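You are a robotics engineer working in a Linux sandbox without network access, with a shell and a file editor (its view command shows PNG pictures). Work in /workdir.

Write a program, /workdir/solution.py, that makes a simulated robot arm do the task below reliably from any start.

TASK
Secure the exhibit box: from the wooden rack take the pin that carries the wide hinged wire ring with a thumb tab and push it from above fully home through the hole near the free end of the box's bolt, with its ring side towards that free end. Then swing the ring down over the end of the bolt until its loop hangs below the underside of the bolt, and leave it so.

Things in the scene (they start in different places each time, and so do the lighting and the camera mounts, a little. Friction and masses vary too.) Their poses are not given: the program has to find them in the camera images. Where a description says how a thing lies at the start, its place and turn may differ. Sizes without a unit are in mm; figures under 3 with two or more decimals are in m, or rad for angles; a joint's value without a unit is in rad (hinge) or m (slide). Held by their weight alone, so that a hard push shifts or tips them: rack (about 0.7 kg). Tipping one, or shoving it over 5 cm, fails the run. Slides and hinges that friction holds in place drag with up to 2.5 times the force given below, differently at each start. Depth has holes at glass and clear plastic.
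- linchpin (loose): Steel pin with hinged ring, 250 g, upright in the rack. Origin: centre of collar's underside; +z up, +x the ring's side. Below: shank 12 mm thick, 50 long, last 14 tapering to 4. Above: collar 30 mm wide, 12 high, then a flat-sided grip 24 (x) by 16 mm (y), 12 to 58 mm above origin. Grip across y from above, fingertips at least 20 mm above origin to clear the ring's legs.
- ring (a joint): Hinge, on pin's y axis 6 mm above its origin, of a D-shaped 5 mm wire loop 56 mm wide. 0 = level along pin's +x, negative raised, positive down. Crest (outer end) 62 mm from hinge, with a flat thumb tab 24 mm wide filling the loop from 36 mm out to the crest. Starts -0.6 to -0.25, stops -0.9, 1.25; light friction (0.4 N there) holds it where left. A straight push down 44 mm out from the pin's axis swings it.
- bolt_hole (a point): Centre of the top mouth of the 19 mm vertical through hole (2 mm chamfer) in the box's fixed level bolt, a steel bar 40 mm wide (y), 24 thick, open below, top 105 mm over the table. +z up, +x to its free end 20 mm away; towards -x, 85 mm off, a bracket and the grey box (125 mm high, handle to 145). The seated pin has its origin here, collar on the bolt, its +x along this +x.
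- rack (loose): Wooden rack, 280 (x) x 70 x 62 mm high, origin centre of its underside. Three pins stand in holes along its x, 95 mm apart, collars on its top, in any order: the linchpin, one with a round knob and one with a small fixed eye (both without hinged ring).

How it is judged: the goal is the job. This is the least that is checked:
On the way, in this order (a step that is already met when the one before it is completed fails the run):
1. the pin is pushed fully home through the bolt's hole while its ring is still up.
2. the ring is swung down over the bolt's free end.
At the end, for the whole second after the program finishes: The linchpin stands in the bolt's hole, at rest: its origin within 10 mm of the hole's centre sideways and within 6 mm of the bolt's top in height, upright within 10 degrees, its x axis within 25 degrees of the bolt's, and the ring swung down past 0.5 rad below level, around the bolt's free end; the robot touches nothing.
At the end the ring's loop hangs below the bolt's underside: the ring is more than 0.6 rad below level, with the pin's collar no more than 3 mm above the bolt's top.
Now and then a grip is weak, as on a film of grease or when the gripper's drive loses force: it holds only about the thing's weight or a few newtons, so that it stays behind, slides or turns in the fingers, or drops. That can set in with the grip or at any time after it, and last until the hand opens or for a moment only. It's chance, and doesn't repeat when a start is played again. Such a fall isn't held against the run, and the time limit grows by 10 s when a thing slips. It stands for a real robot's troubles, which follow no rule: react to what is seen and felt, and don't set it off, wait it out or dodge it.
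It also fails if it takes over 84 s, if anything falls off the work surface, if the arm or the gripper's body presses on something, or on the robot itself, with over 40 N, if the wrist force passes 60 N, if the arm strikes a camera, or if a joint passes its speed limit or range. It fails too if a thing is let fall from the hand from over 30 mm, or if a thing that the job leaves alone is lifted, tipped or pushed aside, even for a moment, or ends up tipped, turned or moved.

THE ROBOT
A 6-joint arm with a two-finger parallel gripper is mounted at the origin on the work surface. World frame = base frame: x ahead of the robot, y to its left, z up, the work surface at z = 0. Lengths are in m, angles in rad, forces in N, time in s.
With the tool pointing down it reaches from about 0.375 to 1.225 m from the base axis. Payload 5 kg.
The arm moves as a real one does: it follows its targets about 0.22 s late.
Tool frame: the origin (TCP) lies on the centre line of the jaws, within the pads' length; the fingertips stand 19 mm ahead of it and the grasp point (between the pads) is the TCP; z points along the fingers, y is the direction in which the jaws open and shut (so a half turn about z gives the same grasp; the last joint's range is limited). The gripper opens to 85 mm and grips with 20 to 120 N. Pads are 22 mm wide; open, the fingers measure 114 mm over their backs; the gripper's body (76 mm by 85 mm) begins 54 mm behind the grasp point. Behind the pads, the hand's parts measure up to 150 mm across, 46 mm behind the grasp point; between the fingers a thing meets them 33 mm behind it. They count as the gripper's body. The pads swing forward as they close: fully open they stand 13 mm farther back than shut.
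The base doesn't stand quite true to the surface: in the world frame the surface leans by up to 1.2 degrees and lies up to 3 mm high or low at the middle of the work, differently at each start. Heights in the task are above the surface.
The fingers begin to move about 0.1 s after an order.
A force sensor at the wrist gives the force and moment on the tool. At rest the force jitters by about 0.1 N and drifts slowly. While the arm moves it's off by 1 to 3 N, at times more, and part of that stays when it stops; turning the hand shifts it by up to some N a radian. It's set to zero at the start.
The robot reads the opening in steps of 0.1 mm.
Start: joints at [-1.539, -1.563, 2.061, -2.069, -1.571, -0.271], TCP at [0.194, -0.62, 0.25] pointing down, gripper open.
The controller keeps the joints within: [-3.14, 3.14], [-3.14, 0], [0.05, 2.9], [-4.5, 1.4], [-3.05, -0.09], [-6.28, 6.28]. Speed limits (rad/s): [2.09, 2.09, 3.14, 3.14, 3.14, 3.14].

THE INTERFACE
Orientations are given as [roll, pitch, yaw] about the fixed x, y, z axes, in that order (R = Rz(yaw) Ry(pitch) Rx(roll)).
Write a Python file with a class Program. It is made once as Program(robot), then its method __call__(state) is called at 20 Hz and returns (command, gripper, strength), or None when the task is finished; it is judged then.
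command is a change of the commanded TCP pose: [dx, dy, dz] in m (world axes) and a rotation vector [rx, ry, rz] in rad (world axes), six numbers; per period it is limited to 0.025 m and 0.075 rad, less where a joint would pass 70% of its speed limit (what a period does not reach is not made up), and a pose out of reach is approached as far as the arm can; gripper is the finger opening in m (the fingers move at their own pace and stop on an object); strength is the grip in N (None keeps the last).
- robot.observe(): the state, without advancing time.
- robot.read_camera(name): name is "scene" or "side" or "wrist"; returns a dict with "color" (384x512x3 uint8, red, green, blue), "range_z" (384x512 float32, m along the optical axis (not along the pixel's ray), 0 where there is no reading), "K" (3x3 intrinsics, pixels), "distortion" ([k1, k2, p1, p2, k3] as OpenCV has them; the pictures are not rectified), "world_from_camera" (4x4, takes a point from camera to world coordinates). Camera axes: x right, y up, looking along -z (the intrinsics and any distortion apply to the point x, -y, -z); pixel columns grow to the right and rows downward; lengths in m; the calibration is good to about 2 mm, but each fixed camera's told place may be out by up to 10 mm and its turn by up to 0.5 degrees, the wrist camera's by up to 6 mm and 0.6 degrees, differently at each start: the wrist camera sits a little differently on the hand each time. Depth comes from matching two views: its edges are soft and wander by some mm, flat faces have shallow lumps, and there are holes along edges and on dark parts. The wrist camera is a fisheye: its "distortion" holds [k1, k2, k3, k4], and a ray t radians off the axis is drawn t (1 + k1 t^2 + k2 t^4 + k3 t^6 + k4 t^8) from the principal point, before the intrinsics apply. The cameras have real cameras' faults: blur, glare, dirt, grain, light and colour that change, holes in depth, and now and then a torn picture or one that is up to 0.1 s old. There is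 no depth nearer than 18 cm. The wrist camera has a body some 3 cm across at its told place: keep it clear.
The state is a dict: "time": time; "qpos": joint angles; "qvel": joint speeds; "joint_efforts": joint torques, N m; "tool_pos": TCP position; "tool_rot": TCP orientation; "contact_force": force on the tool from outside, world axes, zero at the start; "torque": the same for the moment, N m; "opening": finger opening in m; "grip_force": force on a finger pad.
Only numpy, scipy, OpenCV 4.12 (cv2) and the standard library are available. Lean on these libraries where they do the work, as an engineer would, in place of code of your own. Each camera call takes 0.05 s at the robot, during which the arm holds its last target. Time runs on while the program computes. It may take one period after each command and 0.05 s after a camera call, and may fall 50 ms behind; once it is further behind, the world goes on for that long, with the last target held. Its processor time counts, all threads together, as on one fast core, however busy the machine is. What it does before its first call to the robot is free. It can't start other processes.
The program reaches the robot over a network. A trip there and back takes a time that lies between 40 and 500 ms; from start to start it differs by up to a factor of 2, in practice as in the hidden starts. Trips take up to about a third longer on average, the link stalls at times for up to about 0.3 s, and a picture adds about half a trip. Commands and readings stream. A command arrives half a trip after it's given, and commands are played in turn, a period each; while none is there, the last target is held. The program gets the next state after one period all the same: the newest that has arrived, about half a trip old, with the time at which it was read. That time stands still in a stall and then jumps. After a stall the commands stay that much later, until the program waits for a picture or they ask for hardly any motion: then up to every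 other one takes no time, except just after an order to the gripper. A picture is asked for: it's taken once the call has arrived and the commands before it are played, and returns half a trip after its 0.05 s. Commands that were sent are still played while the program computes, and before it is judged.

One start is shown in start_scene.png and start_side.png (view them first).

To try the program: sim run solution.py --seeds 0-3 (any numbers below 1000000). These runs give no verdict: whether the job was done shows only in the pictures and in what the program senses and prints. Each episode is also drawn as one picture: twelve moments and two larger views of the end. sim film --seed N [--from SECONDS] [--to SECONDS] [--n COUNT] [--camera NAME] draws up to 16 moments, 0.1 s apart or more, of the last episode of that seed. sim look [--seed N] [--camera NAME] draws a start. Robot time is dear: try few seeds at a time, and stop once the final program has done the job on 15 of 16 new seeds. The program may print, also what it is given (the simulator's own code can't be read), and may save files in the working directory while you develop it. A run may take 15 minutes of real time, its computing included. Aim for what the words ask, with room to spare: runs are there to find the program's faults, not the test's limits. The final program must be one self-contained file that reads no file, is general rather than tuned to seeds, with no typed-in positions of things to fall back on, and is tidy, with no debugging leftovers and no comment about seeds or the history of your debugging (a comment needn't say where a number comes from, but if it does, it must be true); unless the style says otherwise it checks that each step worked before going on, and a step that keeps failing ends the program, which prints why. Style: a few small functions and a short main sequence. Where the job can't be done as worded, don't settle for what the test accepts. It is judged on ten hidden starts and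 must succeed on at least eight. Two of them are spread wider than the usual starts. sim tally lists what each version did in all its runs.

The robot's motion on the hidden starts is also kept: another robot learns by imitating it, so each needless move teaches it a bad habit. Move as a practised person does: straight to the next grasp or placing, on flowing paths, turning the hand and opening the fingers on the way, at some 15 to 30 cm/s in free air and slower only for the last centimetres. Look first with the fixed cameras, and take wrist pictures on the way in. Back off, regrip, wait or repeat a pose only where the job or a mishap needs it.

View /workdir/start_scene.png

View /workdir/start_side.png

```bash
cd /workdir; ls -la; sim --help; sim run --help; sim look --help; sim film --help; nproc; python3 -c "import matplotlib; print(matplotlib.__version__)"
```

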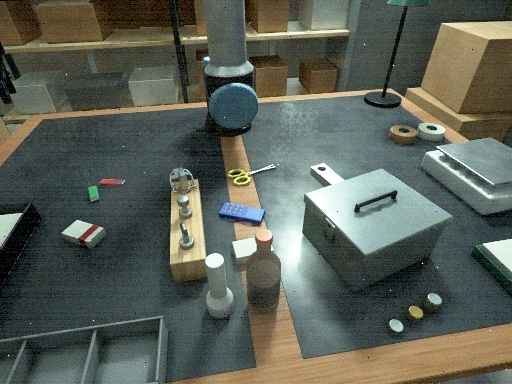

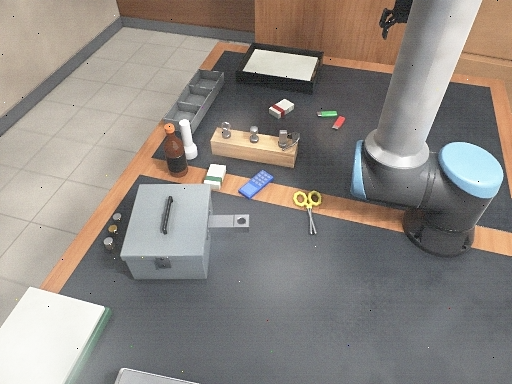

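```text
total 736
drwxr-xr-x  3 agent agent   4096 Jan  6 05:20 .
drwxr-xr-x 23 root  root    4096 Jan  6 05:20 ..
drwxr-xr-x  2 agent agent   4096 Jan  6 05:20 pics
-rw-r--r--  1 agent agent 407994 Jan  1  1970 start_scene.png
-rw-r--r--  1 agent agent 331217 Jan  1  1970 start_side.png
usage: sim [-h] {run,look,film,tally} ...

positional arguments:
  {run,look,film,tally}

options:
  -h, --help            show this help message and exit
usage: sim run [-h] [--seeds SEEDS] [--film] program

positional arguments:
  program

options:
  -h, --help     show this help message and exit
  --seeds SEEDS
  --film
usage: sim look [-h] [--seed SEED] [--camera CAMERA]

options:
  -h, --help       show this help message and exit
  --seed SEED
  --camera CAMERA
usage: sim film [-h] [--seed SEED] [--from START] [--to STOP] [--n N]
                [--camera CAMERA]

options:
  -h, --help       show this help message and exit
  --seed SEED
  --from START
  --to STOP
  --n N
  --camera CAMERA
4
Traceback (most recent call last):
  File "<string>", line 1, in <module>
    import matplotlib; print(matplotlib.__version__)
    ^^^^^^^^^^^^^^^^^
ModuleNotFoundError: No module named 'matplotlib'
```

```bash
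cd /workdir; for s in 1 2 3; do sim look --seed $s; done; sim look --seed 1 --camera wrist; ls pics; sim tally; python3 -V; python3 -c "import scipy,cv2,numpy;print(scipy.__version__,cv2.__version__,numpy.__version__)"
```

```text
picture: /workdir/pics/look_1.png
picture: /workdir/pics/look_2.png
picture: /workdir/pics/look_3.png
picture: /workdir/pics/look_4.png
look_1.png
look_2.png
look_3.png
look_4.png
no runs yet
Python 3.13.15
1.16.1 4.12.0 2.3.5
```

View /workdir/pics/look_1.png

View /workdir/pics/look_2.png

View /workdir/pics/look_3.png

View /workdir/pics/look_4.png

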